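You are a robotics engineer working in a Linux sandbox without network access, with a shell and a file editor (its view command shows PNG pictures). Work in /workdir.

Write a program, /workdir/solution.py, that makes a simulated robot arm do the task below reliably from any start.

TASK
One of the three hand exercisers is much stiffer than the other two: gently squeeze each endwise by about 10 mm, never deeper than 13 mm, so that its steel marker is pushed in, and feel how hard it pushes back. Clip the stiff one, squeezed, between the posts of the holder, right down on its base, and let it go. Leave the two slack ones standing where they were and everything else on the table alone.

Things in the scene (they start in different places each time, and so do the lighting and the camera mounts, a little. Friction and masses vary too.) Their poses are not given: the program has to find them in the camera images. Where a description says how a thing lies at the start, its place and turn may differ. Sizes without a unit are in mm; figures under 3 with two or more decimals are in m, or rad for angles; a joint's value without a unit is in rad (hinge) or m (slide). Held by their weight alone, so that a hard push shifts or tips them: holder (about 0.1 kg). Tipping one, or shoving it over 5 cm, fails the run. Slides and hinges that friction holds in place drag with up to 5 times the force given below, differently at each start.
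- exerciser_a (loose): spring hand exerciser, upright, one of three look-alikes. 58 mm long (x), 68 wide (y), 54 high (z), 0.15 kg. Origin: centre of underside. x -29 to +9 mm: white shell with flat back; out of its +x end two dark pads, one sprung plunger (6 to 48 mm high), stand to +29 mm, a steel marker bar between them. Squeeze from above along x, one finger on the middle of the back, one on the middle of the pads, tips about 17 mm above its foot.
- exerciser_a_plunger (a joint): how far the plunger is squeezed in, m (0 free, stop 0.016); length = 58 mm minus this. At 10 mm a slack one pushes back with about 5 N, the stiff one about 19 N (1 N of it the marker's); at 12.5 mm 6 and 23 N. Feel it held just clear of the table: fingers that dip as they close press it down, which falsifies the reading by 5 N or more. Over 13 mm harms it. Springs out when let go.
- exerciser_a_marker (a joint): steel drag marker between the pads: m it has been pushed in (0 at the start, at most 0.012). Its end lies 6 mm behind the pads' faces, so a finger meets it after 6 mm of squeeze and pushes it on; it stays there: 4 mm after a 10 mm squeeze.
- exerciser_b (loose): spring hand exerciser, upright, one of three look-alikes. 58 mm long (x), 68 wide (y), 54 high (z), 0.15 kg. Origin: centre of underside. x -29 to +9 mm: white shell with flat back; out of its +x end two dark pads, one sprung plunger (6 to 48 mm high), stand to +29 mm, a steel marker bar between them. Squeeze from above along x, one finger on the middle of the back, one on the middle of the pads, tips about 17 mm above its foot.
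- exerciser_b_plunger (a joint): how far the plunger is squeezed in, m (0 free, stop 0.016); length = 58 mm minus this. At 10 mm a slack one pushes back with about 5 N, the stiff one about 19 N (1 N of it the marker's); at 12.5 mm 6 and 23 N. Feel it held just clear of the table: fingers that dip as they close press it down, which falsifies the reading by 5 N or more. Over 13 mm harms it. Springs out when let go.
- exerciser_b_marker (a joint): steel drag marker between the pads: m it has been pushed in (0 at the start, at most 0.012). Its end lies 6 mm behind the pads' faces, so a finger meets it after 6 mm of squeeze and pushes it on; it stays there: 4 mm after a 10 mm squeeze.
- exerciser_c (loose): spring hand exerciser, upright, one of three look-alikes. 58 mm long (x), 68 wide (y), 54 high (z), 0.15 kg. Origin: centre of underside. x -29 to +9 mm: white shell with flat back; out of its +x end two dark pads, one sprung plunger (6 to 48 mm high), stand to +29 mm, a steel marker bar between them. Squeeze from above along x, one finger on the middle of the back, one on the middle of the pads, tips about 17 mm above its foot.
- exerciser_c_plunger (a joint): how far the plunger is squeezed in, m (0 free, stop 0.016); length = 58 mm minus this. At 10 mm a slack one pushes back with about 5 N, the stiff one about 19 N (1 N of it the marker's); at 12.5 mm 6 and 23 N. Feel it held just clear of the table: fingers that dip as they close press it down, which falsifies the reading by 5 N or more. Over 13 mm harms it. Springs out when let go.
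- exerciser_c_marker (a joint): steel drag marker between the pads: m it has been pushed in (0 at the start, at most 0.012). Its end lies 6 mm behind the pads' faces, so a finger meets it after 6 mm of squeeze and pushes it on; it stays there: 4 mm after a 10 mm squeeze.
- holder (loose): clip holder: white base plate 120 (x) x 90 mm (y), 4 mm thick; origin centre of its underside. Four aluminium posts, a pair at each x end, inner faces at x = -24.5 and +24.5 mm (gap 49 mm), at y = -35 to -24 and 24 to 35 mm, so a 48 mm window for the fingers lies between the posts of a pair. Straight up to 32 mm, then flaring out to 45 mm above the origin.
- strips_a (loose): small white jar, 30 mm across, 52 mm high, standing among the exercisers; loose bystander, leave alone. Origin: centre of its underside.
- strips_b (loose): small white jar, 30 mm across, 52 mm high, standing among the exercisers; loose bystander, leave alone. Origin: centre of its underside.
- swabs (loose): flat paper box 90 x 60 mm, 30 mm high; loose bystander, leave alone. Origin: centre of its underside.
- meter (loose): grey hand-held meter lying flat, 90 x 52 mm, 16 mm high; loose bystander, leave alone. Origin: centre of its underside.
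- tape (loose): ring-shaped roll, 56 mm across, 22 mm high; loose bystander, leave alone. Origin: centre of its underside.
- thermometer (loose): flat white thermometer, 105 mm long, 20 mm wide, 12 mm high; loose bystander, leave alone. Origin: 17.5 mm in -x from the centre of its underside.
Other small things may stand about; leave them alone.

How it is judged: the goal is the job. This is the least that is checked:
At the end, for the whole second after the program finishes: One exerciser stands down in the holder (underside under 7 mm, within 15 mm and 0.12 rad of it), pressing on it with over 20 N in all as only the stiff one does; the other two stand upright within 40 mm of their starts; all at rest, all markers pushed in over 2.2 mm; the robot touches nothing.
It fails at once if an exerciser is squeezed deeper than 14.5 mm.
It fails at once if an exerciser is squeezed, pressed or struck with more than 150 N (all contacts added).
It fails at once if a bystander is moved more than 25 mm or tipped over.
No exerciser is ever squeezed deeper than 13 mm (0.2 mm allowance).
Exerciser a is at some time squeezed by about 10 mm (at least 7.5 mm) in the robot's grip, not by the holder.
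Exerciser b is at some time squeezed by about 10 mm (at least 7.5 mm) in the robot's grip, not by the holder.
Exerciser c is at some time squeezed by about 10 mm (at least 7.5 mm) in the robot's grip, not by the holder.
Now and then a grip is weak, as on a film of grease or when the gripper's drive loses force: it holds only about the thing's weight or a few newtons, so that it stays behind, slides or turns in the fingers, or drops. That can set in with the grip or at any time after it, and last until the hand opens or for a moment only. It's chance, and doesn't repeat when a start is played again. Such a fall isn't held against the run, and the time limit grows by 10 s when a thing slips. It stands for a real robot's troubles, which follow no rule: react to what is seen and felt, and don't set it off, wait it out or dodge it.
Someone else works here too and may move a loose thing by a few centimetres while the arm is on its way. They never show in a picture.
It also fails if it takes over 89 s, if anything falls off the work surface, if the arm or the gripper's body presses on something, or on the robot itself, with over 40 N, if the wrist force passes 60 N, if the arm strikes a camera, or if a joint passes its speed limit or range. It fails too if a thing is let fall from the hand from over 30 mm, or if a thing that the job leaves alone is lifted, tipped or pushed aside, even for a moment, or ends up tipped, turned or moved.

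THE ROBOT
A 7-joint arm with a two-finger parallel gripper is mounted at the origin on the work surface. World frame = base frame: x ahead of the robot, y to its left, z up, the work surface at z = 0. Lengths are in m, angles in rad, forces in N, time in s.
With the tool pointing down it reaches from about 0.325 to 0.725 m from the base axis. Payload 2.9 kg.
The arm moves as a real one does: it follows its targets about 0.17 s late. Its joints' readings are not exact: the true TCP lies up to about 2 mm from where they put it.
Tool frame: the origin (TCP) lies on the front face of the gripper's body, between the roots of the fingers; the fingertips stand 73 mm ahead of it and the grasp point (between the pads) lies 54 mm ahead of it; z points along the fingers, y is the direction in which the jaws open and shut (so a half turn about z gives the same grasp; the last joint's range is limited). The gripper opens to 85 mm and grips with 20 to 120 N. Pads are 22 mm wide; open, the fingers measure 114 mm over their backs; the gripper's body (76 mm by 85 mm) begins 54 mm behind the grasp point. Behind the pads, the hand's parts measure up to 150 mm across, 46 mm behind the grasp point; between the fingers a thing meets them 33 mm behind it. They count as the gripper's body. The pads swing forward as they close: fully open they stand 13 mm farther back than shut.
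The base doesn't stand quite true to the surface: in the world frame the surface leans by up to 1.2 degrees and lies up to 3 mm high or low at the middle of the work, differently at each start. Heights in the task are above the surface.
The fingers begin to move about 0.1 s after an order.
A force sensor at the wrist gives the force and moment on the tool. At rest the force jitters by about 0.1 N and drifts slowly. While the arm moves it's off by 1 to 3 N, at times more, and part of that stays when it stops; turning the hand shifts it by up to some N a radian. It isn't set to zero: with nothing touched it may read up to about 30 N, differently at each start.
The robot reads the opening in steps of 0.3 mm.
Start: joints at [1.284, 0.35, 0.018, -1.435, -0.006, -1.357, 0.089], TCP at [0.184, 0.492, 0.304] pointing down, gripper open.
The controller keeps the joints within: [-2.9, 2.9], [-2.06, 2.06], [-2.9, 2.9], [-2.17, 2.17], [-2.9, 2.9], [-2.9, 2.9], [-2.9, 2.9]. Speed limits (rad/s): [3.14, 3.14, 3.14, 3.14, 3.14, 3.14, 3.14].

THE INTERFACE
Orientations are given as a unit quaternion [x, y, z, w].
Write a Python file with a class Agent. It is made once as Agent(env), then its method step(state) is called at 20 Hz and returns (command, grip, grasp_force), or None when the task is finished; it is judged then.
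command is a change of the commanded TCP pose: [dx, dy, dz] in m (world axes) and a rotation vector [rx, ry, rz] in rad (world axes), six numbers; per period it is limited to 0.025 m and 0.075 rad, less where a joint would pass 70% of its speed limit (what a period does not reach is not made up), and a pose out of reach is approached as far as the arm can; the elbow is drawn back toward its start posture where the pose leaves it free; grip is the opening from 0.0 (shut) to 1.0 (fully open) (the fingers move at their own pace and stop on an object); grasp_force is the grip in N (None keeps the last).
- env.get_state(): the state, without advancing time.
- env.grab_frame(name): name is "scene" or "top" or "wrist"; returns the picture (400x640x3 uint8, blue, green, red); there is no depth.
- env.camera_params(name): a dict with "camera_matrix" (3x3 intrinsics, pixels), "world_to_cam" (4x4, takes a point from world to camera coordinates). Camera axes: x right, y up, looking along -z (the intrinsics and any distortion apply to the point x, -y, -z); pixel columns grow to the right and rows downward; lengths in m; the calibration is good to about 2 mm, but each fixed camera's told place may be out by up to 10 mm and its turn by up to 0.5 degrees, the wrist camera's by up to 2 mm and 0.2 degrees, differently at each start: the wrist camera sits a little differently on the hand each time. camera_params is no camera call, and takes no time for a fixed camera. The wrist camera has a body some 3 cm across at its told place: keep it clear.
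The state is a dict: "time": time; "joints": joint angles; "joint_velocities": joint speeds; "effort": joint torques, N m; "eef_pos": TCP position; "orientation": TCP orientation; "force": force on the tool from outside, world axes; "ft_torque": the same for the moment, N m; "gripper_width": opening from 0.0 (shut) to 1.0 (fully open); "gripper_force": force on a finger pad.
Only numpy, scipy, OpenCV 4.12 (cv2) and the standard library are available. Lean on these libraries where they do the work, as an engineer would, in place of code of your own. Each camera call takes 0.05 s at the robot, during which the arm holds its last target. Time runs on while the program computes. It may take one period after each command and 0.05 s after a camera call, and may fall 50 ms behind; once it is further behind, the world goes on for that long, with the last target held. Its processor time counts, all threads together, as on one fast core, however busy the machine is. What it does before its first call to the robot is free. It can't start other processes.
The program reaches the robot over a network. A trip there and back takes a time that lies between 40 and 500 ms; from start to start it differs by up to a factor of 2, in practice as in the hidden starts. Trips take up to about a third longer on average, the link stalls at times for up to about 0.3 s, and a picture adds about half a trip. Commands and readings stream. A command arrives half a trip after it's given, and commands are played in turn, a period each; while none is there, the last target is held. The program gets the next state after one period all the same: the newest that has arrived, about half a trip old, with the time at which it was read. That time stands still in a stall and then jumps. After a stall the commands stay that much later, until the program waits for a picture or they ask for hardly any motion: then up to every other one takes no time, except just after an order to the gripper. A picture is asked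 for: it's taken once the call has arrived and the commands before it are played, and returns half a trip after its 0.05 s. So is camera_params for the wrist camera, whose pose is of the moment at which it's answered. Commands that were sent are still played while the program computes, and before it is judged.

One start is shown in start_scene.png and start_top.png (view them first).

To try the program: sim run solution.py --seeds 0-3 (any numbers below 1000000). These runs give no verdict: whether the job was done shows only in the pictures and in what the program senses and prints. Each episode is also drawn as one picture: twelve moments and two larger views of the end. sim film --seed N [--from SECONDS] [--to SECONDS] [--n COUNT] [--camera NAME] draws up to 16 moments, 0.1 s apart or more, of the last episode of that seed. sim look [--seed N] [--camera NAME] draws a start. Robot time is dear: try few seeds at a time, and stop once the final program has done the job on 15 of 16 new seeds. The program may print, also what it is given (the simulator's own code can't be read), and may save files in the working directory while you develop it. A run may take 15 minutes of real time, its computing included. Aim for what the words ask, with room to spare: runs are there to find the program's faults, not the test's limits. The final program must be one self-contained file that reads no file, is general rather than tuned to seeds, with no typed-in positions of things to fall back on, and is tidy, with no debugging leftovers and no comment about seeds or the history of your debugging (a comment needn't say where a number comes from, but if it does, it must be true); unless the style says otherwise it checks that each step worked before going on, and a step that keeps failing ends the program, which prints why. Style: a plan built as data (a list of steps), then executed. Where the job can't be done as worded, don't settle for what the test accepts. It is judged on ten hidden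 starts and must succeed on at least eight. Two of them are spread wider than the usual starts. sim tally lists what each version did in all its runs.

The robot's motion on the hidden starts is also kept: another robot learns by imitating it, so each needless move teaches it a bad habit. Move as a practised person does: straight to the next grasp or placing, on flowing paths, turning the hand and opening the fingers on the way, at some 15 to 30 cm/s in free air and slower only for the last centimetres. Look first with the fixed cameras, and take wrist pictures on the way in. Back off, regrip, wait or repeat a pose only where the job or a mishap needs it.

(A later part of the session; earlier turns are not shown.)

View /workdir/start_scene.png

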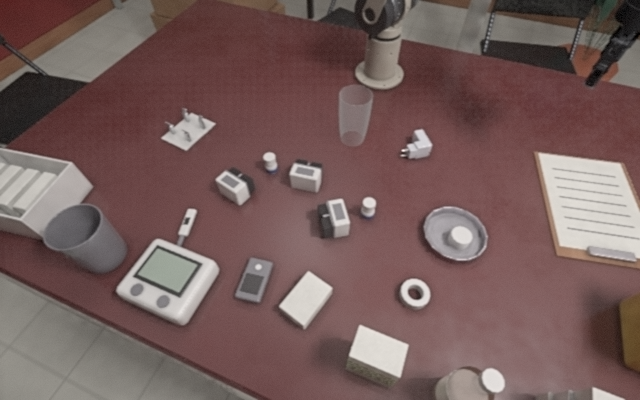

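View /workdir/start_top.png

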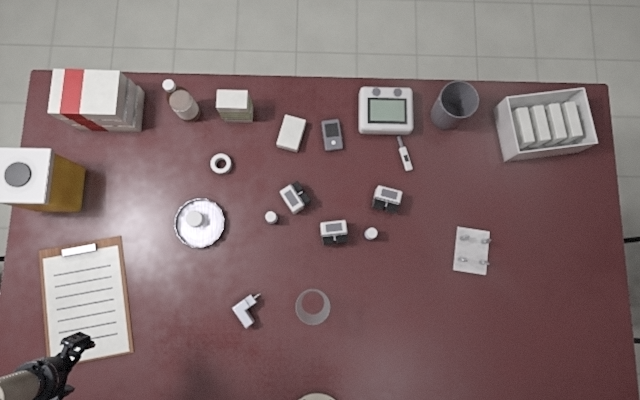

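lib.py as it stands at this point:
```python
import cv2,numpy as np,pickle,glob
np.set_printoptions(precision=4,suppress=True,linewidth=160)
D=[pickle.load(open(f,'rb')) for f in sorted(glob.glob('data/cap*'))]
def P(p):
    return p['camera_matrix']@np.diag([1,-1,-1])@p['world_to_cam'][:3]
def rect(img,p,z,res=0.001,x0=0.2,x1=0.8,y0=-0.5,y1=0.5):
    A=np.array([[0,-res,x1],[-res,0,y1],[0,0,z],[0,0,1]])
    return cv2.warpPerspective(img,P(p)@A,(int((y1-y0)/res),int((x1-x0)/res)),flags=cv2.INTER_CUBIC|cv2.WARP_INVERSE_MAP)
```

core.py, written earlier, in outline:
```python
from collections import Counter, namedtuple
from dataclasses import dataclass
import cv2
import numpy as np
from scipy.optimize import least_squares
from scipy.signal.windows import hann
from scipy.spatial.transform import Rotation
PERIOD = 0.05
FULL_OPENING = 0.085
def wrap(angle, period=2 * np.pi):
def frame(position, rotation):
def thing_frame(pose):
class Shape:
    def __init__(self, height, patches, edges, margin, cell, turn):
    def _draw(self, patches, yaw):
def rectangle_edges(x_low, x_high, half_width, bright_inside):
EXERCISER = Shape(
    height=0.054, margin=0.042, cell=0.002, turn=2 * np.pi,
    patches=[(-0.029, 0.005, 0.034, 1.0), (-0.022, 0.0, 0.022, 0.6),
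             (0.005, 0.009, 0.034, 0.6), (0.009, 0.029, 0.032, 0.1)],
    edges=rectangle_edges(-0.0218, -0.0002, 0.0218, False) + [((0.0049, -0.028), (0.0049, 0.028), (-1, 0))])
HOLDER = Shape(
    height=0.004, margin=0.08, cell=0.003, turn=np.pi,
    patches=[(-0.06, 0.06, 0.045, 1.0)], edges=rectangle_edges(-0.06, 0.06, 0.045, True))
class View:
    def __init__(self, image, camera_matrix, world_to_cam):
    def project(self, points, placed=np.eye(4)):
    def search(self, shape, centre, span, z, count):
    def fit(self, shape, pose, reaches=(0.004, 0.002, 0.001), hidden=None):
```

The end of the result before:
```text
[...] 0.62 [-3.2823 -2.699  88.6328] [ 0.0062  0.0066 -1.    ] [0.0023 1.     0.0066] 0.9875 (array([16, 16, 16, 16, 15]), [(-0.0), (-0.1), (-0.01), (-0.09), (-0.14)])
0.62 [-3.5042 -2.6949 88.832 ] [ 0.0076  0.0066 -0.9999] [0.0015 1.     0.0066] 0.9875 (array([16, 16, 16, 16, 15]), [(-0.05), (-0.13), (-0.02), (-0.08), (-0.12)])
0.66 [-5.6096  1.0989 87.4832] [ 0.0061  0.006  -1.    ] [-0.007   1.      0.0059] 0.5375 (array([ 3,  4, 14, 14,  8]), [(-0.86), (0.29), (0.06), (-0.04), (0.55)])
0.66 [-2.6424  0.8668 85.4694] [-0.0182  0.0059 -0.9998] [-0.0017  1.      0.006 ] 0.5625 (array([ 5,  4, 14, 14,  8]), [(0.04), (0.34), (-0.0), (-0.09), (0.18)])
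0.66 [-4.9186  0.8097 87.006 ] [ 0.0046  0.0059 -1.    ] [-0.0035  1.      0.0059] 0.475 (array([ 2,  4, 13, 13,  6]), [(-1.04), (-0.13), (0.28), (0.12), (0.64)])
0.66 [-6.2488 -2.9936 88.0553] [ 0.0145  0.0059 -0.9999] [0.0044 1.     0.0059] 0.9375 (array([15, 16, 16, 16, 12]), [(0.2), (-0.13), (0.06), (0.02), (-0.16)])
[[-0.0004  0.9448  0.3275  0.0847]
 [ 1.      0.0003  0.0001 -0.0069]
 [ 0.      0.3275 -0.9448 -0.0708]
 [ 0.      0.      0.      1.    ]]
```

```bash
cd /workdir; cat > t2.py <<'E'
from lib import *
from core import *
L,pics=pickle.load(open('data/exp2.pkl','rb'))
L1,pics1,_,_=pickle.load(open('data/exp1.pkl','rb'))
out=[]
for (_,im,p,s0,s1),z in [(pics[6],.035),(pics[6],.041),(pics1[13],.073),(pics1[12],.07)]:
    T=frame(s1['eef_pos'],Rotation.from_quat(s1['orientation']));res=.000125
    A=T@np.array([[0,-res,.05],[res,0,-.05],[0,0,z],[0,0,1]])
    o=cv2.warpPerspective(im,P(p)@A,(800,800),flags=cv2.INTER_CUBIC|cv2.WARP_INVERSE_MAP)
    o=(255*(o/255)**.6).astype(np.uint8)
    for i in range(0,800,80): o[i,::4]=(0,255,0);o[::4,i]=(0,255,0)
    out.append(o)
cv2.imwrite('m.png',np.vstack([np.hstack(out[:2]),np.hstack(out[2:])]))
E
python3 t2.py
```

View /workdir/m.png

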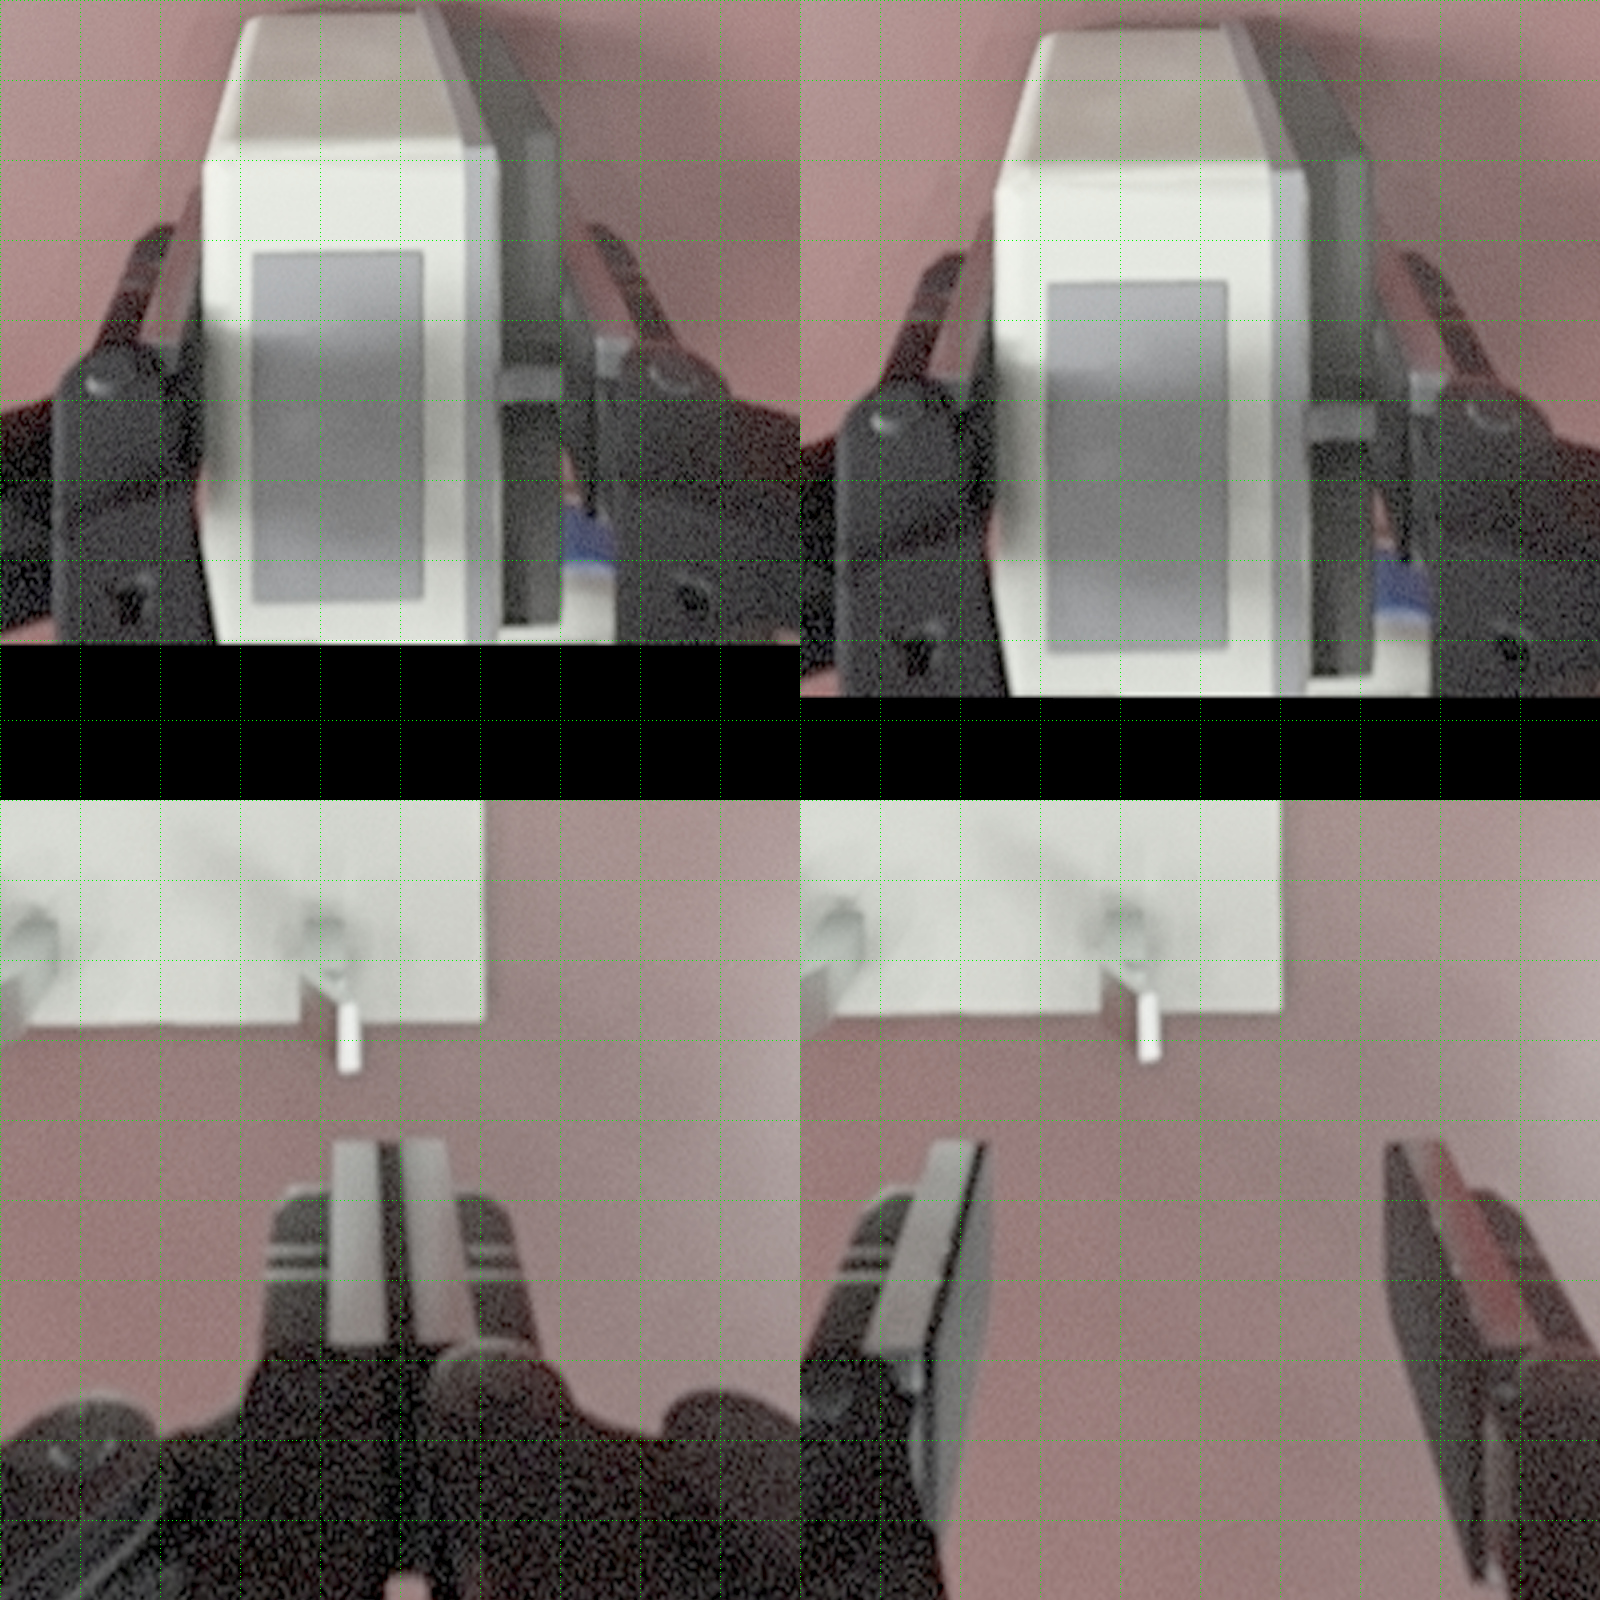

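```bash
cd /workdir; cat > solution.py <<'E'
"""Squeeze three hand exercisers, feel which is the stiff one and clip it into the holder.

The job is the list PLAN at the end of the constants; Agent executes it step by step.
Lengths are in m, angles in rad, forces in N, times in s.
A hand pose is (x, y, z, yaw, tilt about the jaw axis), pointing down when the tilt is 0.
A thing's pose is (x, y, z, yaw) of its origin, with its roll added while it is in the hand.
"""
from collections import Counter, namedtuple
from dataclasses import dataclass

import cv2
import numpy as np
from scipy.optimize import least_squares
from scipy.signal import convolve
from scipy.signal.windows import hann
from scipy.spatial.transform import Rotation

# Robot
PERIOD = 0.05
START = np.array([0.184, 0.492, 0.304, 1.213, 0.0])  # the hand's commanded pose at the start
FULL_OPENING = 0.085
GRIP_FORCE = 40.0        # a limit only: the depth of a squeeze is set by the opening
TIP = 0.070              # TCP to fingertips when they hold an exerciser
WORK_CENTRE, WORK_SPAN = np.array([0.525, 0.0]), (0.25, 0.5)  # the area that is searched
BASE_CLEARANCE = 0.46    # paths bow outward rather than cut in closer to the base than this
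MAX_SWING = 1.85         # of the hand from the radial direction: keeps the camera on the outside
TRAVEL, RISE, DESCENT, INSERTION, TURN_RATE = 0.28, 0.20, 0.14, 0.045, 1.2

# Things
LENGTH, HEIGHT = 0.058, 0.054
GAP, BASE, POST_HEIGHT = 0.049, 0.004, 0.045

# Handling
GRASP_HEIGHT = TIP + 0.017   # TCP above the foot of the exerciser
HOVER = 0.155                # TCP above the foot while looking at an exerciser
OVERVIEW = 0.24              # TCP height for finding a lost exerciser
CARRY_HEIGHT = 0.072         # foot above the surface
STRADDLE_OPENING, FEEL_OPENING, CLIP_OPENING = 0.070, 0.0478, 0.0463
STIFF_FORCE = 12.0           # halfway between a slack and a stiff one's push
MAX_FAILURES = 4

Step = namedtuple("Step", "action only_if retry_from", defaults=(None, "recover"))
ONE_EXERCISER = [
    Step("choose", retry_from="choose"),
    Step("recover", only_if="mishap"),
    Step("approach"),
    Step("sight"),
    Step("straddle"),
    Step("squeeze"),
    Step("feel"),
    Step("set_down", only_if="slack"),
    Step("carry", only_if="stiff"),
    Step("sight_holder", only_if="stiff"),
    Step("seat", only_if="stiff", retry_from="carry"),
    Step("let_go", retry_from="let_go"),
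    Step("check_clip", only_if="stiff"),
]
PLAN = [Step("survey", retry_from="survey"), *3 * ONE_EXERCISER, Step("withdraw", retry_from="withdraw")]


class StepFailed(Exception):
    """A step did not work; the plan is taken up again at its retry_from."""


class CannotGoOn(Exception):
    """Trying again would not help."""


# ---------------------------------------------------------------- geometry

def wrap(angle, period=2 * np.pi):
    return (angle + period / 2) % period - period / 2


def distance(a, b):
    return np.linalg.norm(a[:2] - b[:2])


def frame(position, rotation):
    matrix = np.eye(4)
    matrix[:3, :3], matrix[:3, 3] = rotation.as_matrix(), position
    return matrix


def thing_frame(pose):
    roll = pose[4] if len(pose) > 4 else 0.0
    return frame(pose[:3], Rotation.from_euler("xz", [roll, pose[3]]))


def hand_rotation(pose):
    return Rotation.from_euler("xyz", [np.pi, pose[4], pose[3]])


def hand_frame(state):
    return frame(state["eef_pos"], Rotation.from_quat(state["orientation"]))


def middle(pose, length):
    """The point of an exerciser's underside midway between its back and its pads."""
    return (thing_frame(pose) @ [(length - LENGTH) / 2, 0, 0, 1])[:3]


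def jaw_yaw(pose, present_yaw):
    """The hand yaw that puts the jaws along a thing's x axis with the least turning."""
    radial = np.arctan2(pose[1], pose[0])
    swings = wrap(pose[3] - radial + np.array([-np.pi / 2, np.pi / 2]))
    return min(radial + swings[abs(swings) < MAX_SWING], key=lambda yaw: abs(yaw - present_yaw))


def at_height(pose, z):
    return np.r_[pose[:2], z, pose[3:]]


def path_through(start, legs):
    """Hand poses, one a period, along legs of (pose, speed), with eased ends and rounded corners."""
    path = [start]
    for end, speed in legs:
        begin = path[-1]
        change = end - begin
        duration = max(np.linalg.norm(change[:3]) / speed, abs(change[3:]).max() / TURN_RATE)
        share = np.linspace(0, 1, int(np.ceil(duration / PERIOD)) + 1)
        line = begin + np.outer(share, change)
        radius = np.linalg.norm(line[:, :2], axis=1)
        bow = min(BASE_CLEARANCE, radius[0], radius[-1]) - radius.min()
        line[:, :2] *= (1 + bow * np.sin(np.pi * share) / radius)[:, None]
        path.extend(line[1:])
    if len(path) == 1:
        return []
    window = hann(10)[1:-1, None]
    return start + np.cumsum(convolve(np.diff(path, axis=0), window / window.sum()), axis=0)


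# ---------------------------------------------------------------- vision

class Shape:
    """A thing's top as the cameras see it: templates to find it by and a rectangle to fit.

    Patches and the rectangle are (x from, x to, half width); a patch also has a brightness.
    """

    POINTS_PER_SIDE = 16

    def __init__(self, height, patches, rectangle, bright_inside, radius, cell, turn, reaches):
        self.height, self.cell, self.reaches = height, cell, reaches
        self.half = round(radius / cell)
        self.yaws = np.arange(-turn / 2, turn / 2, np.pi / 18)
        self.templates = [self._draw(patches, yaw) for yaw in self.yaws]
        low, high, half = rectangle
        corners = np.array([(low, half, height), (low, -half, height), (high, -half, height), (high, half, height)])
        sides = np.roll(corners, -1, axis=0) - corners
        along = sides / np.linalg.norm(sides, axis=1, keepdims=True)
        shares = np.linspace(0.08, 0.92, self.POINTS_PER_SIDE)
        self.points = (corners[:, None] + shares[:, None] * sides[:, None]).reshape(-1, 3)
        self.along = np.repeat(along, self.POINTS_PER_SIDE, axis=0)
        self.to_bright = np.cross([0, 0, 1 if bright_inside else -1], self.along)

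    def _draw(self, patches, yaw):
        size = 2 * self.half + 1
        x, y = np.meshgrid(*[(np.arange(3 * size) - 3 * self.half - 1) * self.cell / 3] * 2)
        u, v = np.cos(yaw) * x + np.sin(yaw) * y, np.cos(yaw) * y - np.sin(yaw) * x
        canvas = np.full(x.shape, 0.3, np.float32)
        for low, high, half, brightness in patches:
            canvas[(u > low) & (u < high) & (abs(v) < half)] = brightness
        return cv2.GaussianBlur(cv2.resize(canvas, (size, size), interpolation=cv2.INTER_AREA), (0, 0), 0.7)


LABEL = (-0.0228, -0.0012, 0.0218)
PLATE = (-0.060, 0.060, 0.045)
EXERCISER = Shape(HEIGHT, [(-0.029, 0.004, 0.034, 1.0), (*LABEL, 0.6), (0.004, 0.009, 0.034, 0.6),
                           (0.009, 0.029, 0.032, 0.1)], LABEL, bright_inside=False,
                  radius=0.042, cell=0.002, turn=2 * np.pi, reaches=(0.0045, 0.0025, 0.001))
HOLDER = Shape(BASE, [(*PLATE, 1.0)], PLATE, bright_inside=True,
               radius=0.08, cell=0.004, turn=np.pi, reaches=(0.009, 0.004, 0.0015))

# Corners, in the tool frame, of the space taken by a held exerciser and by the fingers.
HELD_OUTLINES = [
    np.array([(x, y, z) for x in (-0.038, 0.038) for y in (-0.028, 0.028) for z in (0.03, 0.092)]),
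    np.array([(x, s * y, z) for x in (-0.04, 0.018) for s in (-1, 1) for y, z in ((0.04, 0.073), (0.075, 0.01))]),
]


class View:
    """One picture with its calibration."""

    def __init__(self, image, camera_matrix, world_to_cam):
        self.grey = image.min(axis=2).astype(np.float32)  # white stands out from a coloured surface
        self.hidden = np.zeros(self.grey.shape, np.uint8)
        self.projection = camera_matrix @ np.diag([1.0, -1.0, -1.0]) @ world_to_cam[:3]

    def project(self, points, placed):
        matrix = self.projection @ placed
        pixels = points @ matrix[:, :3].T + matrix[:, 3]
        return pixels[..., :2] / pixels[..., 2:]

    def hide(self, outlines, placed):
        """Blank out what stands in front of the scene."""
        for corners in outlines:
            cv2.fillConvexPoly(self.hidden, cv2.convexHull(self.project(corners, placed).astype(np.int32)), 1)
        self.grey[self.hidden > 0] = np.percentile(self.grey[::8, ::8], [40, 97]).mean()
        self.hidden = cv2.dilate(self.hidden, np.ones((7, 7)))

    def search(self, shape, centre, span, z, count=1):
        """The best (pose, score) matches of a shape standing at height z within span of centre."""
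        half = np.round(np.broadcast_to(span, 2) / shape.cell).astype(int) + shape.half
        corner = centre[:2] - half * shape.cell
        to_world = np.array([[shape.cell, 0, corner[0]], [0, shape.cell, corner[1]],
                             [0, 0, z + shape.height], [0, 0, 1]])
        plan = cv2.warpPerspective(self.grey, self.projection @ to_world, tuple(2 * half + 1),
                                   flags=cv2.INTER_LINEAR | cv2.WARP_INVERSE_MAP, borderMode=cv2.BORDER_REPLICATE)
        scores = np.array([cv2.matchTemplate(plan, template, cv2.TM_CCOEFF_NORMED) for template in shape.templates])
        best, matches = scores.max(axis=0), []
        for _ in range(count):
            _, score, _, (i, j) = cv2.minMaxLoc(best)
            place = corner + (np.array([i, j]) + shape.half) * shape.cell
            matches.append((np.r_[place, z, shape.yaws[scores[:, j, i].argmax()]], score))
            cv2.circle(best, (i, j), round(0.045 / shape.cell), -1, -1)
        return matches

    def fit(self, shape, pose):
        """Fit the shape's rectangle to edges near pose: (pose, share of each side that fits)."""
        for reach in shape.reaches:
            seen, across, usable = self._edges(shape, thing_frame(pose), reach)
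            if usable.sum() < 12:
                return pose, np.zeros(4)

            def misfit(trial):
                return ((self.project(shape.points, thing_frame(trial)) - seen) * across).sum(axis=1) * usable

            result = least_squares(misfit, pose, loss="cauchy", f_scale=reach / 0.002, max_nfev=10,
                                   x_scale=[0.002, 0.002, 0.002, 0.05, 0.05][:len(pose)])
            pose = result.x
        return pose, (usable & (abs(result.fun) < 0.9)).reshape(4, -1).mean(axis=1)

    def _edges(self, shape, placed, reach):
        """For each point of the rectangle, the steepest rise in brightness within reach across its side."""
        offsets = np.linspace(-reach, reach, 41)
        rays = self.project(shape.points[:, None] + shape.to_bright[:, None] * offsets[:, None], placed)
        where = rays.astype(np.float32)
        profile = cv2.remap(self.grey, where, None, cv2.INTER_CUBIC, borderMode=cv2.BORDER_REPLICATE)
        hidden = cv2.remap(self.hidden, where, None, cv2.INTER_NEAREST, borderValue=1)
        slope = np.gradient(cv2.GaussianBlur(profile, (7, 1), 0), axis=1) * (hidden == 0)
        slope /= np.linalg.norm(rays[:, 1] - rays[:, 0], axis=1, keepdims=True)
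        peak = slope.argmax(axis=1)
        usable = (peak > 1) & (peak < 39) & (slope.max(axis=1) > 3)
        along = self.project(shape.points + 0.001 * shape.along, placed) - rays[:, 20]
        across = along[:, ::-1] * [1, -1] / np.linalg.norm(along, axis=1, keepdims=True)
        return rays[np.arange(len(peak)), peak], across, usable


def find_in_both(top, scene, shape, count):
    """Poses of the best matches in the top view, ranked with the scene view's second opinion."""
    ranked = []
    for pose, score in top.search(shape, WORK_CENTRE, WORK_SPAN, 0.0, count + 2):
        (other, other_score), = scene.search(shape, pose, 0.035, 0.0)
        if other_score > 0.8:
            pose[:2] += (other[:2] - pose[:2]) / 3
        ranked.append(((2 * score + other_score) / 3, pose))
    ranked.sort(key=lambda entry: -entry[0])
    return [pose for score, pose in ranked[:count] if score > 0.72]


# ---------------------------------------------------------------- the arm

class Arm:
    """Keeps the commanded pose and opening. Its motions are generators of one command a period."""

    def __init__(self, env):
        self.env = env
        self.state = None
        self.pose = START.copy()
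        self.opening = FULL_OPENING
        self.speed = 0.0
        self.camera_matrix = self.hand_to_cam = None

    def update(self, state):
        if self.state is not None and state["time"] > self.state["time"]:
            moved = np.linalg.norm(state["eef_pos"] - self.state["eef_pos"])
            self.speed = moved / (state["time"] - self.state["time"])
        self.state = state

    time = property(lambda self: self.state["time"])
    position = property(lambda self: self.state["eef_pos"])
    width = property(lambda self: self.state["gripper_width"] * FULL_OPENING)
    pad_force = property(lambda self: self.state["gripper_force"])
    upward_force = property(lambda self: self.state["force"][2])
    lag = property(lambda self: np.linalg.norm(self.position - self.pose[:3]))

    def command(self, pose):
        turn = (hand_rotation(pose) * hand_rotation(self.pose).inv()).as_rotvec()
        shift, self.pose = pose[:3] - self.pose[:3], pose.copy()
        return np.r_[shift, turn]

    def move(self, *legs, stop_if=lambda: False):
        """Follow the legs; returns False if stopped on the way."""
        for pose in path_through(self.pose, legs):
            if stop_if():
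                return False
            yield self.command(pose)
        return True

    def wait_for(self, condition, timeout):
        """Hold still until the condition is met; returns whether it was."""
        end = self.time + timeout
        while not condition():
            if self.time > end:
                return False
            yield np.zeros(6)
        return True

    def ramp_fingers(self, openings, rise):
        """Lead the fingers through the openings, one a period, while the hand rises evenly."""
        for self.opening in openings:
            yield self.command(self.pose + [0, 0, rise / len(openings), 0, 0])

    def find_wrist_camera(self):
        """Note how the camera sits on the hand, which must be at rest."""
        params = self.env.camera_params("wrist")
        self.camera_matrix = params["camera_matrix"]
        self.hand_to_cam = params["world_to_cam"] @ hand_frame(self.env.get_state())

    def look(self):
        """Take a wrist picture as the hand comes to rest; returns (view, the hand's frame then)."""
        arrived = yield from self.wait_for(lambda: self.lag < 0.006 and self.speed < 0.025, 1.8)
        if not arrived:  # part of the command was out of reach and is lost
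            self.pose[:3] = self.position
        before = self.state
        image = self.env.grab_frame("wrist")
        self.update(self.env.get_state())
        # The picture is taken between the two readings, nearer the second.
        turns = Rotation.from_quat([before["orientation"], self.state["orientation"]])
        hand = frame(0.3 * before["eef_pos"] + 0.7 * self.position, turns.mean([0.3, 0.7]))
        return View(image, self.camera_matrix, self.hand_to_cam @ np.linalg.inv(hand)), hand


# ---------------------------------------------------------------- the job

@dataclass(eq=False)
class Exerciser:
    pose: np.ndarray
    length: float = LENGTH
    seen_close: bool = False
    push: float = None


class Agent:
    def __init__(self, env):
        self.env = env
        self.arm = Arm(env)
        self.exercisers = []
        self.item = None        # the exerciser being handled
        self.holder = None      # the holder's pose
        self.grasp = None       # the hand's pose at which the item was gripped
        self.seat_pose = None   # the hand's pose that puts the item on the holder's base
        self.holding = False
        self.mishap = False
        self.run = self.execute(PLAN)

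    def step(self, state):
        self.arm.update(state)
        command = next(self.run, None)
        if command is None:
            return None
        return command, self.arm.opening / FULL_OPENING, GRIP_FORCE

    def execute(self, plan):
        failures, index = Counter(), 0
        while index < len(plan):
            step = plan[index]
            try:
                if step.only_if is None or getattr(self, step.only_if):
                    yield from getattr(self, step.action)() or ()
                index += 1
            except (StepFailed, CannotGoOn) as why:
                print(f"{self.arm.time:.1f} s: {step.action} failed: {why}")
                failures[index] += 1
                if isinstance(why, CannotGoOn) or failures[index] >= MAX_FAILURES:
                    print(f"Giving up at {step.action}: {why}")
                    return
                self.mishap = step.retry_from == "recover"
                while plan[index].action != step.retry_from:
                    index -= 1
        print(f"{self.arm.time:.1f} s: done")

    @property
    def stiff(self):
        return self.item.push > STIFF_FORCE

    @property
    def slack(self):
        return not self.stiff

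    # ---- steps

    def survey(self):
        """Find everything roughly with the fixed cameras."""
        top, scene = (View(self.env.grab_frame(name), params["camera_matrix"], params["world_to_cam"])
                      for name in ("top", "scene") for params in [self.env.camera_params(name)])
        self.arm.find_wrist_camera()
        exercisers, holders = find_in_both(top, scene, EXERCISER, 3), find_in_both(top, scene, HOLDER, 1)
        if len(exercisers) < 3 or not holders:
            raise StepFailed(f"found {len(exercisers)} exercisers and {len(holders)} holders")
        self.exercisers, self.holder = [Exerciser(pose) for pose in exercisers], holders[0]

    def choose(self):
        """Take the nearest exerciser that has not been felt."""
        self.item = min((e for e in self.exercisers if e.push is None), key=lambda e: distance(e.pose, self.arm.pose))

    def approach(self):
        """Go to hover over the exerciser, turning the hand and setting the fingers on the way."""
        self.arm.opening = STRADDLE_OPENING
        yield from self.travel(self.hover_pose())

    def sight(self):
        """Measure the exerciser with the wrist camera, from straight above it."""
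        for _ in range(3):
            view, _ = yield from self.arm.look()
            self.locate(view, 0.07, [self.item.pose[2]])
            hover = self.hover_pose()
            if distance(hover, self.arm.pose) < 0.045 and abs(hover[3] - self.arm.pose[3]) < 0.6:
                return
            yield from self.arm.move((hover, RISE))
        raise StepFailed("the exerciser does not stay put")

    def straddle(self):
        """Lower the fingers on both sides of the exerciser."""
        arm, hover = self.arm, self.hover_pose()
        self.grasp = at_height(hover, self.item.pose[2] + GRASP_HEIGHT)
        free = arm.upward_force

        def blocked():
            return arm.upward_force - free > 8

        yield from arm.move((at_height(hover, hover[2] - 0.012), 0.1), (self.grasp, DESCENT), stop_if=blocked)
        arrived = yield from arm.wait_for(lambda: blocked() or arm.lag < 0.005, 1.5)
        if blocked() or not arrived:
            raise StepFailed("the fingers did not get down beside the exerciser")

    def squeeze(self):
        """Press it in by 10 mm, rising to make up for the fingers' dip and to lift it just clear."""
        arm = self.arm
        touching = self.item.length + 0.001
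        yield from arm.ramp_fingers([(arm.opening + touching) / 2, touching], 0.0)
        self.holding = True
        yield from arm.ramp_fingers(np.linspace(touching, FEEL_OPENING, 11)[1:], 0.003)
        yield from arm.ramp_fingers([FEEL_OPENING] * 5, 0.007)
        if not (yield from arm.wait_for(lambda: self.squeezed(2.0), 1.0)):
            raise StepFailed(f"weak grip: {arm.pad_force:.1f} N at {1000 * arm.width:.1f} mm")

    def feel(self):
        """Read how hard it pushes back once it hangs clear of the table."""
        arm = self.arm
        if not (yield from arm.wait_for(lambda: arm.position[2] > self.grasp[2] + 0.004, 1.5)):
            raise StepFailed("the hand did not rise")
        readings, end = [], arm.time + 0.15
        while arm.time < end:
            if not self.squeezed(2.0):
                raise StepFailed("the grip gave way")
            readings.append(arm.pad_force)
            yield np.zeros(6)
        if np.ptp(readings) > 4:
            raise StepFailed("the push is not steady")
        self.item.push = float(np.median(readings))
        print(f"{arm.time:.1f} s: pushes back with {self.item.push:.1f} N, squeezed {1000 * (LENGTH - arm.width):.1f} mm")
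        pushes = [e.push for e in self.exercisers if e.push is not None]
        stiff_ones = sum(push > STIFF_FORCE for push in pushes)
        if stiff_ones > 1 or (len(pushes) == 3 and stiff_ones == 0):
            raise CannotGoOn(f"not exactly one is stiff: {np.round(pushes, 1)} N")

    def set_down(self):
        """Stand it where it was gripped."""
        arm = self.arm
        yield from self.travel(self.grasp - [0, 0, 0.001, 0, 0], DESCENT)
        if not (yield from arm.wait_for(lambda: arm.position[2] < self.grasp[2] + 0.003, 1.5)):
            raise StepFailed("the exerciser did not come down on the table")

    def carry(self):
        """Take it over the holder, squeezed a little further so that it passes between the posts."""
        arm = self.arm
        arm.opening = CLIP_OPENING
        over = np.r_[self.holder[:2], self.holder[2] + CARRY_HEIGHT + GRASP_HEIGHT, jaw_yaw(self.holder, arm.pose[3]), 0]
        if not (yield from self.travel(over, stop_if=lambda: not self.squeezed(STIFF_FORCE))):
            raise StepFailed("the grip gave way")

    def sight_holder(self):
        """Measure the held exerciser and the holder in one picture, so that camera errors cancel."""
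        arm = self.arm
        for _ in range(3):
            view, hand = yield from arm.look()
            in_hand = self.find_in_hand(view, hand)
            if in_hand is None or not self.squeezed(STIFF_FORCE):
                raise StepFailed("the exerciser is no longer properly held")
            view.hide(HELD_OUTLINES, hand)
            (rough, score), = view.search(HOLDER, self.holder, 0.07, self.holder[2])
            pose, sides = view.fit(HOLDER, rough)
            measured = min(sides[0], sides[2]) > 0.3 and max(sides[1], sides[3]) > 0.4 and abs(pose[2]) < 0.02
            if measured or score > 0.6:
                self.holder = pose if measured else rough
            self.seat_pose = self.pose_to_seat(in_hand)
            if measured and distance(self.seat_pose, arm.pose) < 0.045:
                return
            yield from arm.move((at_height(self.seat_pose, arm.pose[2] + (0 if measured else 0.03)), RISE))
        raise StepFailed("cannot make out the holder")

    def seat(self):
        """Lower it between the posts until it is felt to stand on the base."""
        arm, seat = self.arm, self.seat_pose
        free = arm.upward_force

        def pressing(force):
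            return arm.upward_force - free > force

        yield from arm.move((at_height(seat, seat[2] + POST_HEIGHT + 0.008), 0.08),
                            (at_height(seat, seat[2] + 0.025), INSERTION), (at_height(seat, seat[2] + 0.006), 0.06),
                            (at_height(seat, seat[2] - 0.002), 0.03), (at_height(seat, seat[2] - 0.009), 0.008),
                            stop_if=lambda: pressing(7 if arm.position[2] < seat[2] + 0.004 else 15))
        yield from arm.wait_for(lambda: pressing(7), 0.5)
        if arm.position[2] > seat[2] + 0.005:
            raise StepFailed(f"stuck {1000 * (arm.position[2] - seat[2]):.0f} mm above the base")
        self.item.pose = np.r_[self.holder[:2], self.holder[2] + BASE, self.holder[3]]
        self.item.length = GAP

    def let_go(self):
        """Ease the spring out, then open clear of it."""
        arm = self.arm
        relaxed = self.item.length + 0.001
        yield from arm.ramp_fingers(np.r_[np.linspace(min(arm.opening, relaxed), relaxed, 6)[1:], STRADDLE_OPENING], 0.0)
        if not (yield from arm.wait_for(lambda: arm.width > relaxed and arm.pad_force < 1, 1.5)):
            raise StepFailed("the fingers did not come free")
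        self.holding = False

    def check_clip(self):
        """On the way up, see that it stands right down in the holder."""
        yield from self.arm.move((np.r_[self.arm.pose[:2], self.item.pose[2] + HOVER, self.arm.pose[3], 0], RISE))
        view, _ = yield from self.arm.look()
        self.locate(view, 0.05, self.holder[2] + np.array([BASE, 0.02, 0.04]))
        pose = self.item.pose
        height, offset = pose[2] - self.holder[2] - BASE, distance(middle(pose, GAP), self.holder)
        if height > 0.004 or offset > 0.012 or abs(wrap(pose[3] - self.holder[3], np.pi)) > 0.1:
            raise StepFailed(f"it stands {1000 * height:.0f} mm above the base, {1000 * offset:.0f} mm off centre")

    def recover(self):
        """Put the exerciser back if it is still in the hand, let go and find it again."""
        arm = self.arm
        if self.holding:
            here = arm.position.copy()
            if arm.pad_force > 0.5:
                yield from self.travel(self.grasp, DESCENT, stop_if=lambda: arm.pad_force < 0.2)
                yield from arm.wait_for(lambda: arm.lag < 0.004 or arm.pad_force < 0.2, 1.0)
                here = arm.position.copy()
            self.item.pose[:2] = here[:2]
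            yield from self.let_go()
        yield from self.travel(np.r_[self.item.pose[:2], OVERVIEW, arm.pose[3], 0])
        view, _ = yield from arm.look()
        self.locate(view, 0.13, [0.0, 0.02, 0.04])
        offset = np.linalg.inv(thing_frame(self.holder)) @ np.r_[self.item.pose[:3], 1]
        between_posts = abs(offset[0]) < 0.012 and abs(offset[1]) < 0.025 and offset[2] < 0.035
        self.item.length = GAP if between_posts else LENGTH
        self.mishap = False

    def withdraw(self):
        """Lift the hand clear of everything."""
        arm = self.arm
        yield from arm.move((at_height(arm.pose, max(arm.pose[2], self.item.pose[2] + HOVER)), RISE))
        if not (yield from arm.wait_for(lambda: arm.lag < 0.01, 1.5)):
            raise StepFailed("the hand did not rise")

    # ---- helpers of the steps

    def squeezed(self, force):
        return self.arm.width < LENGTH - 0.0085 and self.arm.pad_force > force

    def hover_pose(self):
        pose = self.item.pose
        return np.r_[middle(pose, self.item.length)[:2], pose[2] + HOVER, jaw_yaw(pose, self.arm.pose[3]), 0]

    def travel(self, goal, last_speed=0.1, **stop):
        """Up clear of the things on the table, across, and down to the goal, in one sweep."""
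        here = self.arm.pose
        if distance(here, goal) < 0.005 and abs(here[3] - goal[3]) < 0.05:
            return (yield from self.arm.move((goal, RISE if goal[2] > here[2] else last_speed), **stop))
        clear = HOVER + 0.017
        legs = [(at_height(here, clear), RISE)] if here[2] < clear - 0.03 else []
        legs += [(at_height(goal, max(clear, goal[2])), TRAVEL), (goal, last_speed)]
        return (yield from self.arm.move(*legs, **stop))

    def locate(self, view, span, heights):
        """Update the item's pose from a wrist picture, telling it from its look-alikes by their places."""
        item = self.item
        others = [e for e in self.exercisers if e is not item]
        for z in heights:
            matches = [rough for rough, score in view.search(EXERCISER, item.pose, span, z, 3) if score > 0.6]
            for rough in sorted(matches, key=lambda rough: distance(rough, item.pose)):
                if any(distance(rough, e.pose) < min(0.035, distance(rough, item.pose)) for e in others):
                    continue
                pose, sides = view.fit(EXERCISER, rough)
                if sides.min() > 0.3 and sides.mean() > 0.7 and abs(pose[2] - z) < 0.02:
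                    self.correct_survey(pose[:2] - item.pose[:2])
                    item.pose = pose
                    return
        raise StepFailed("no upright exerciser is seen there")

    def correct_survey(self, error):
        """The first close look shows how far out the fixed cameras are for all the other things."""
        if not any(e.seen_close for e in self.exercisers) and np.linalg.norm(error) < 0.02:
            for pose in [self.holder] + [e.pose for e in self.exercisers]:
                pose[:2] += error
        self.item.seen_close = True

    def find_in_hand(self, view, hand):
        """The held exerciser's frame in the hand's, allowing for a slip or a turn; None if not seen."""
        yaw = np.arctan2(hand[1, 0], hand[0, 0]) + wrap(self.item.pose[3] - self.grasp[3])
        centring = (LENGTH - self.arm.width) / 2 * np.array([np.cos(yaw), np.sin(yaw), 0])
        for roll in (0.0, 0.15, -0.15):
            for slip in (0.0, 0.007, 0.014, 0.021):
                foot = (hand @ [0, 0, GRASP_HEIGHT + slip, 1])[:3] + centring
                pose, sides = view.fit(EXERCISER, np.r_[foot, yaw, roll])
                if np.sort(sides)[1] > 0.6 and sides.mean() > 0.65 and abs(pose[4]) < 0.35:
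                    return np.linalg.inv(hand) @ thing_frame(pose)
        return None

    def pose_to_seat(self, in_hand):
        """The hand's pose at which the held exerciser stands upright on the middle of the base."""
        tilt = -np.arctan2(in_hand[0, 2], -in_hand[2, 2])
        pose = np.r_[0, 0, 0, jaw_yaw(self.holder, self.arm.pose[3]), tilt if abs(tilt) > 0.04 else 0]
        foot = (in_hand @ [(self.arm.width - LENGTH) / 2, 0, 0, 1])[:3]
        pose[:3] = self.holder[:3] + [0, 0, BASE] - hand_rotation(pose).apply(foot)
        return pose
E
cat > dbg.py <<'E'

import pickle, time as _t, os
_A=Agent
_LOG={'log':[],'pics':[],'ev':[]}
_vi=View.__init__
def _init(s,image,*a): _vi(s,image,*a); _LOG['pics'].append((image,a))
View.__init__=_init
_fit=View.fit
def _f(s,shape,pose):
    r=_fit(s,shape,pose); _LOG['ev'].append((len(_LOG['pics'])-1,'H' if shape is HOLDER else 'E',pose.copy(),r[0].copy(),r[1])); return r
View.fit=_f
class Agent(_A):
    def __init__(s,env):
        super().__init__(env); s.tag=''
        for n in {x.action for x in PLAN}:
            def mk(n,f):
                def g(): s.tag=n; return f()
                return g
            setattr(s,n,mk(n,getattr(s,n)))
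    def step(s,st):
        r=super().step(st)
        _LOG['log'].append((s.tag,st,s.arm.pose.copy(),s.arm.opening))
        if r is None:
            name='data/run_%d.pkl'%(_t.time_ns()//1000%10**9); pickle.dump(_LOG,open(name,'wb')); print(name)
        return r
    def pose_to_seat(s,ih):
        p=super().pose_to_seat(ih)
        print('inhand',((ih@[(s.arm.width-LENGTH)/2,0,0,1])[:3]*1000).round(1),'side',ih[1,0].round(),'tilt',ih[0,2].round(3),'corr',((p-s.arm.pose)[:4]*1000).round(1),'sides',_LOG['ev'][-1][4].round(1))
        return p
    def let_go(s):
        if s.item.length==GAP: print('seat dz %.1f w %.1f F %.1f'%(1000*(s.arm.position[2]-s.seat_pose[2]),s.arm.width*1000,s.arm.pad_force))
        yield from super().let_go()
    def check_clip(s):
        yield from super().check_clip()
        print('clip',((np.linalg.inv(thing_frame(s.holder))@np.r_[middle(s.item.pose,GAP),1])[:3]*1000).round(1),round(wrap(s.item.pose[3]-s.holder[3],np.pi),3))
E
cat > go.sh <<'E'
cat solution.py dbg.py > x.py; sim run x.py --seeds $1
E
sh go.sh 1-2
```

```text
seed 1: ran (49.74 s, 0.41 s of it while the program computed)
  peaks (forces smoothed over 0.04 s; joint_speed as a share of its limit): {'wrist_N': 23.72, 'joint_speed': 0.57}
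  printed:
    5.0 s: straddle failed: the fingers did not get down beside the exerciser
    8.9 s: straddle failed: the fingers did not get down beside the exerciser
    14.4 s: pushes back with 6.0 N, squeezed 10.2 mm
    21.9 s: straddle failed: the fingers did not get down beside the exerciser
    30.7 s: straddle failed: the fingers did not get down beside the exerciser
    39.5 s: straddle failed: the fingers did not get down beside the exerciser
    48.3 s: straddle failed: the fingers did not get down beside the exerciser
    Giving up at straddle: the fingers did not get down beside the exerciser
    data/run_227086831.pkl
seed 2: ran (39.18 s, 0.79 s of it while the program computed)
  peaks (forces smoothed over 0.04 s; joint_speed as a share of its limit): {'wrist_N': 4.26, 'joint_speed': 0.61}; upsets: ['exerciser_a was moved 19 mm at 2.9 s']
  printed:
    7.2 s: squeeze failed: weak grip: 0.0 N at 47.8 mm
    13.1 s: straddle failed: the fingers did not get down beside the exerciser
    20.6 s: straddle failed: the fingers did not get down beside the exerciser
    29.2 s: straddle failed: the fingers did not get down beside the exerciser
    37.8 s: straddle failed: the fingers did not get down beside the exerciser
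    Giving up at straddle: the fingers did not get down beside the exerciser
    data/run_203809049.pkl
seed 1 drawn, picture: /workdir/pics/film_25_1.png
seed 2 drawn, picture: /workdir/pics/film_25_2.png
2 run
```

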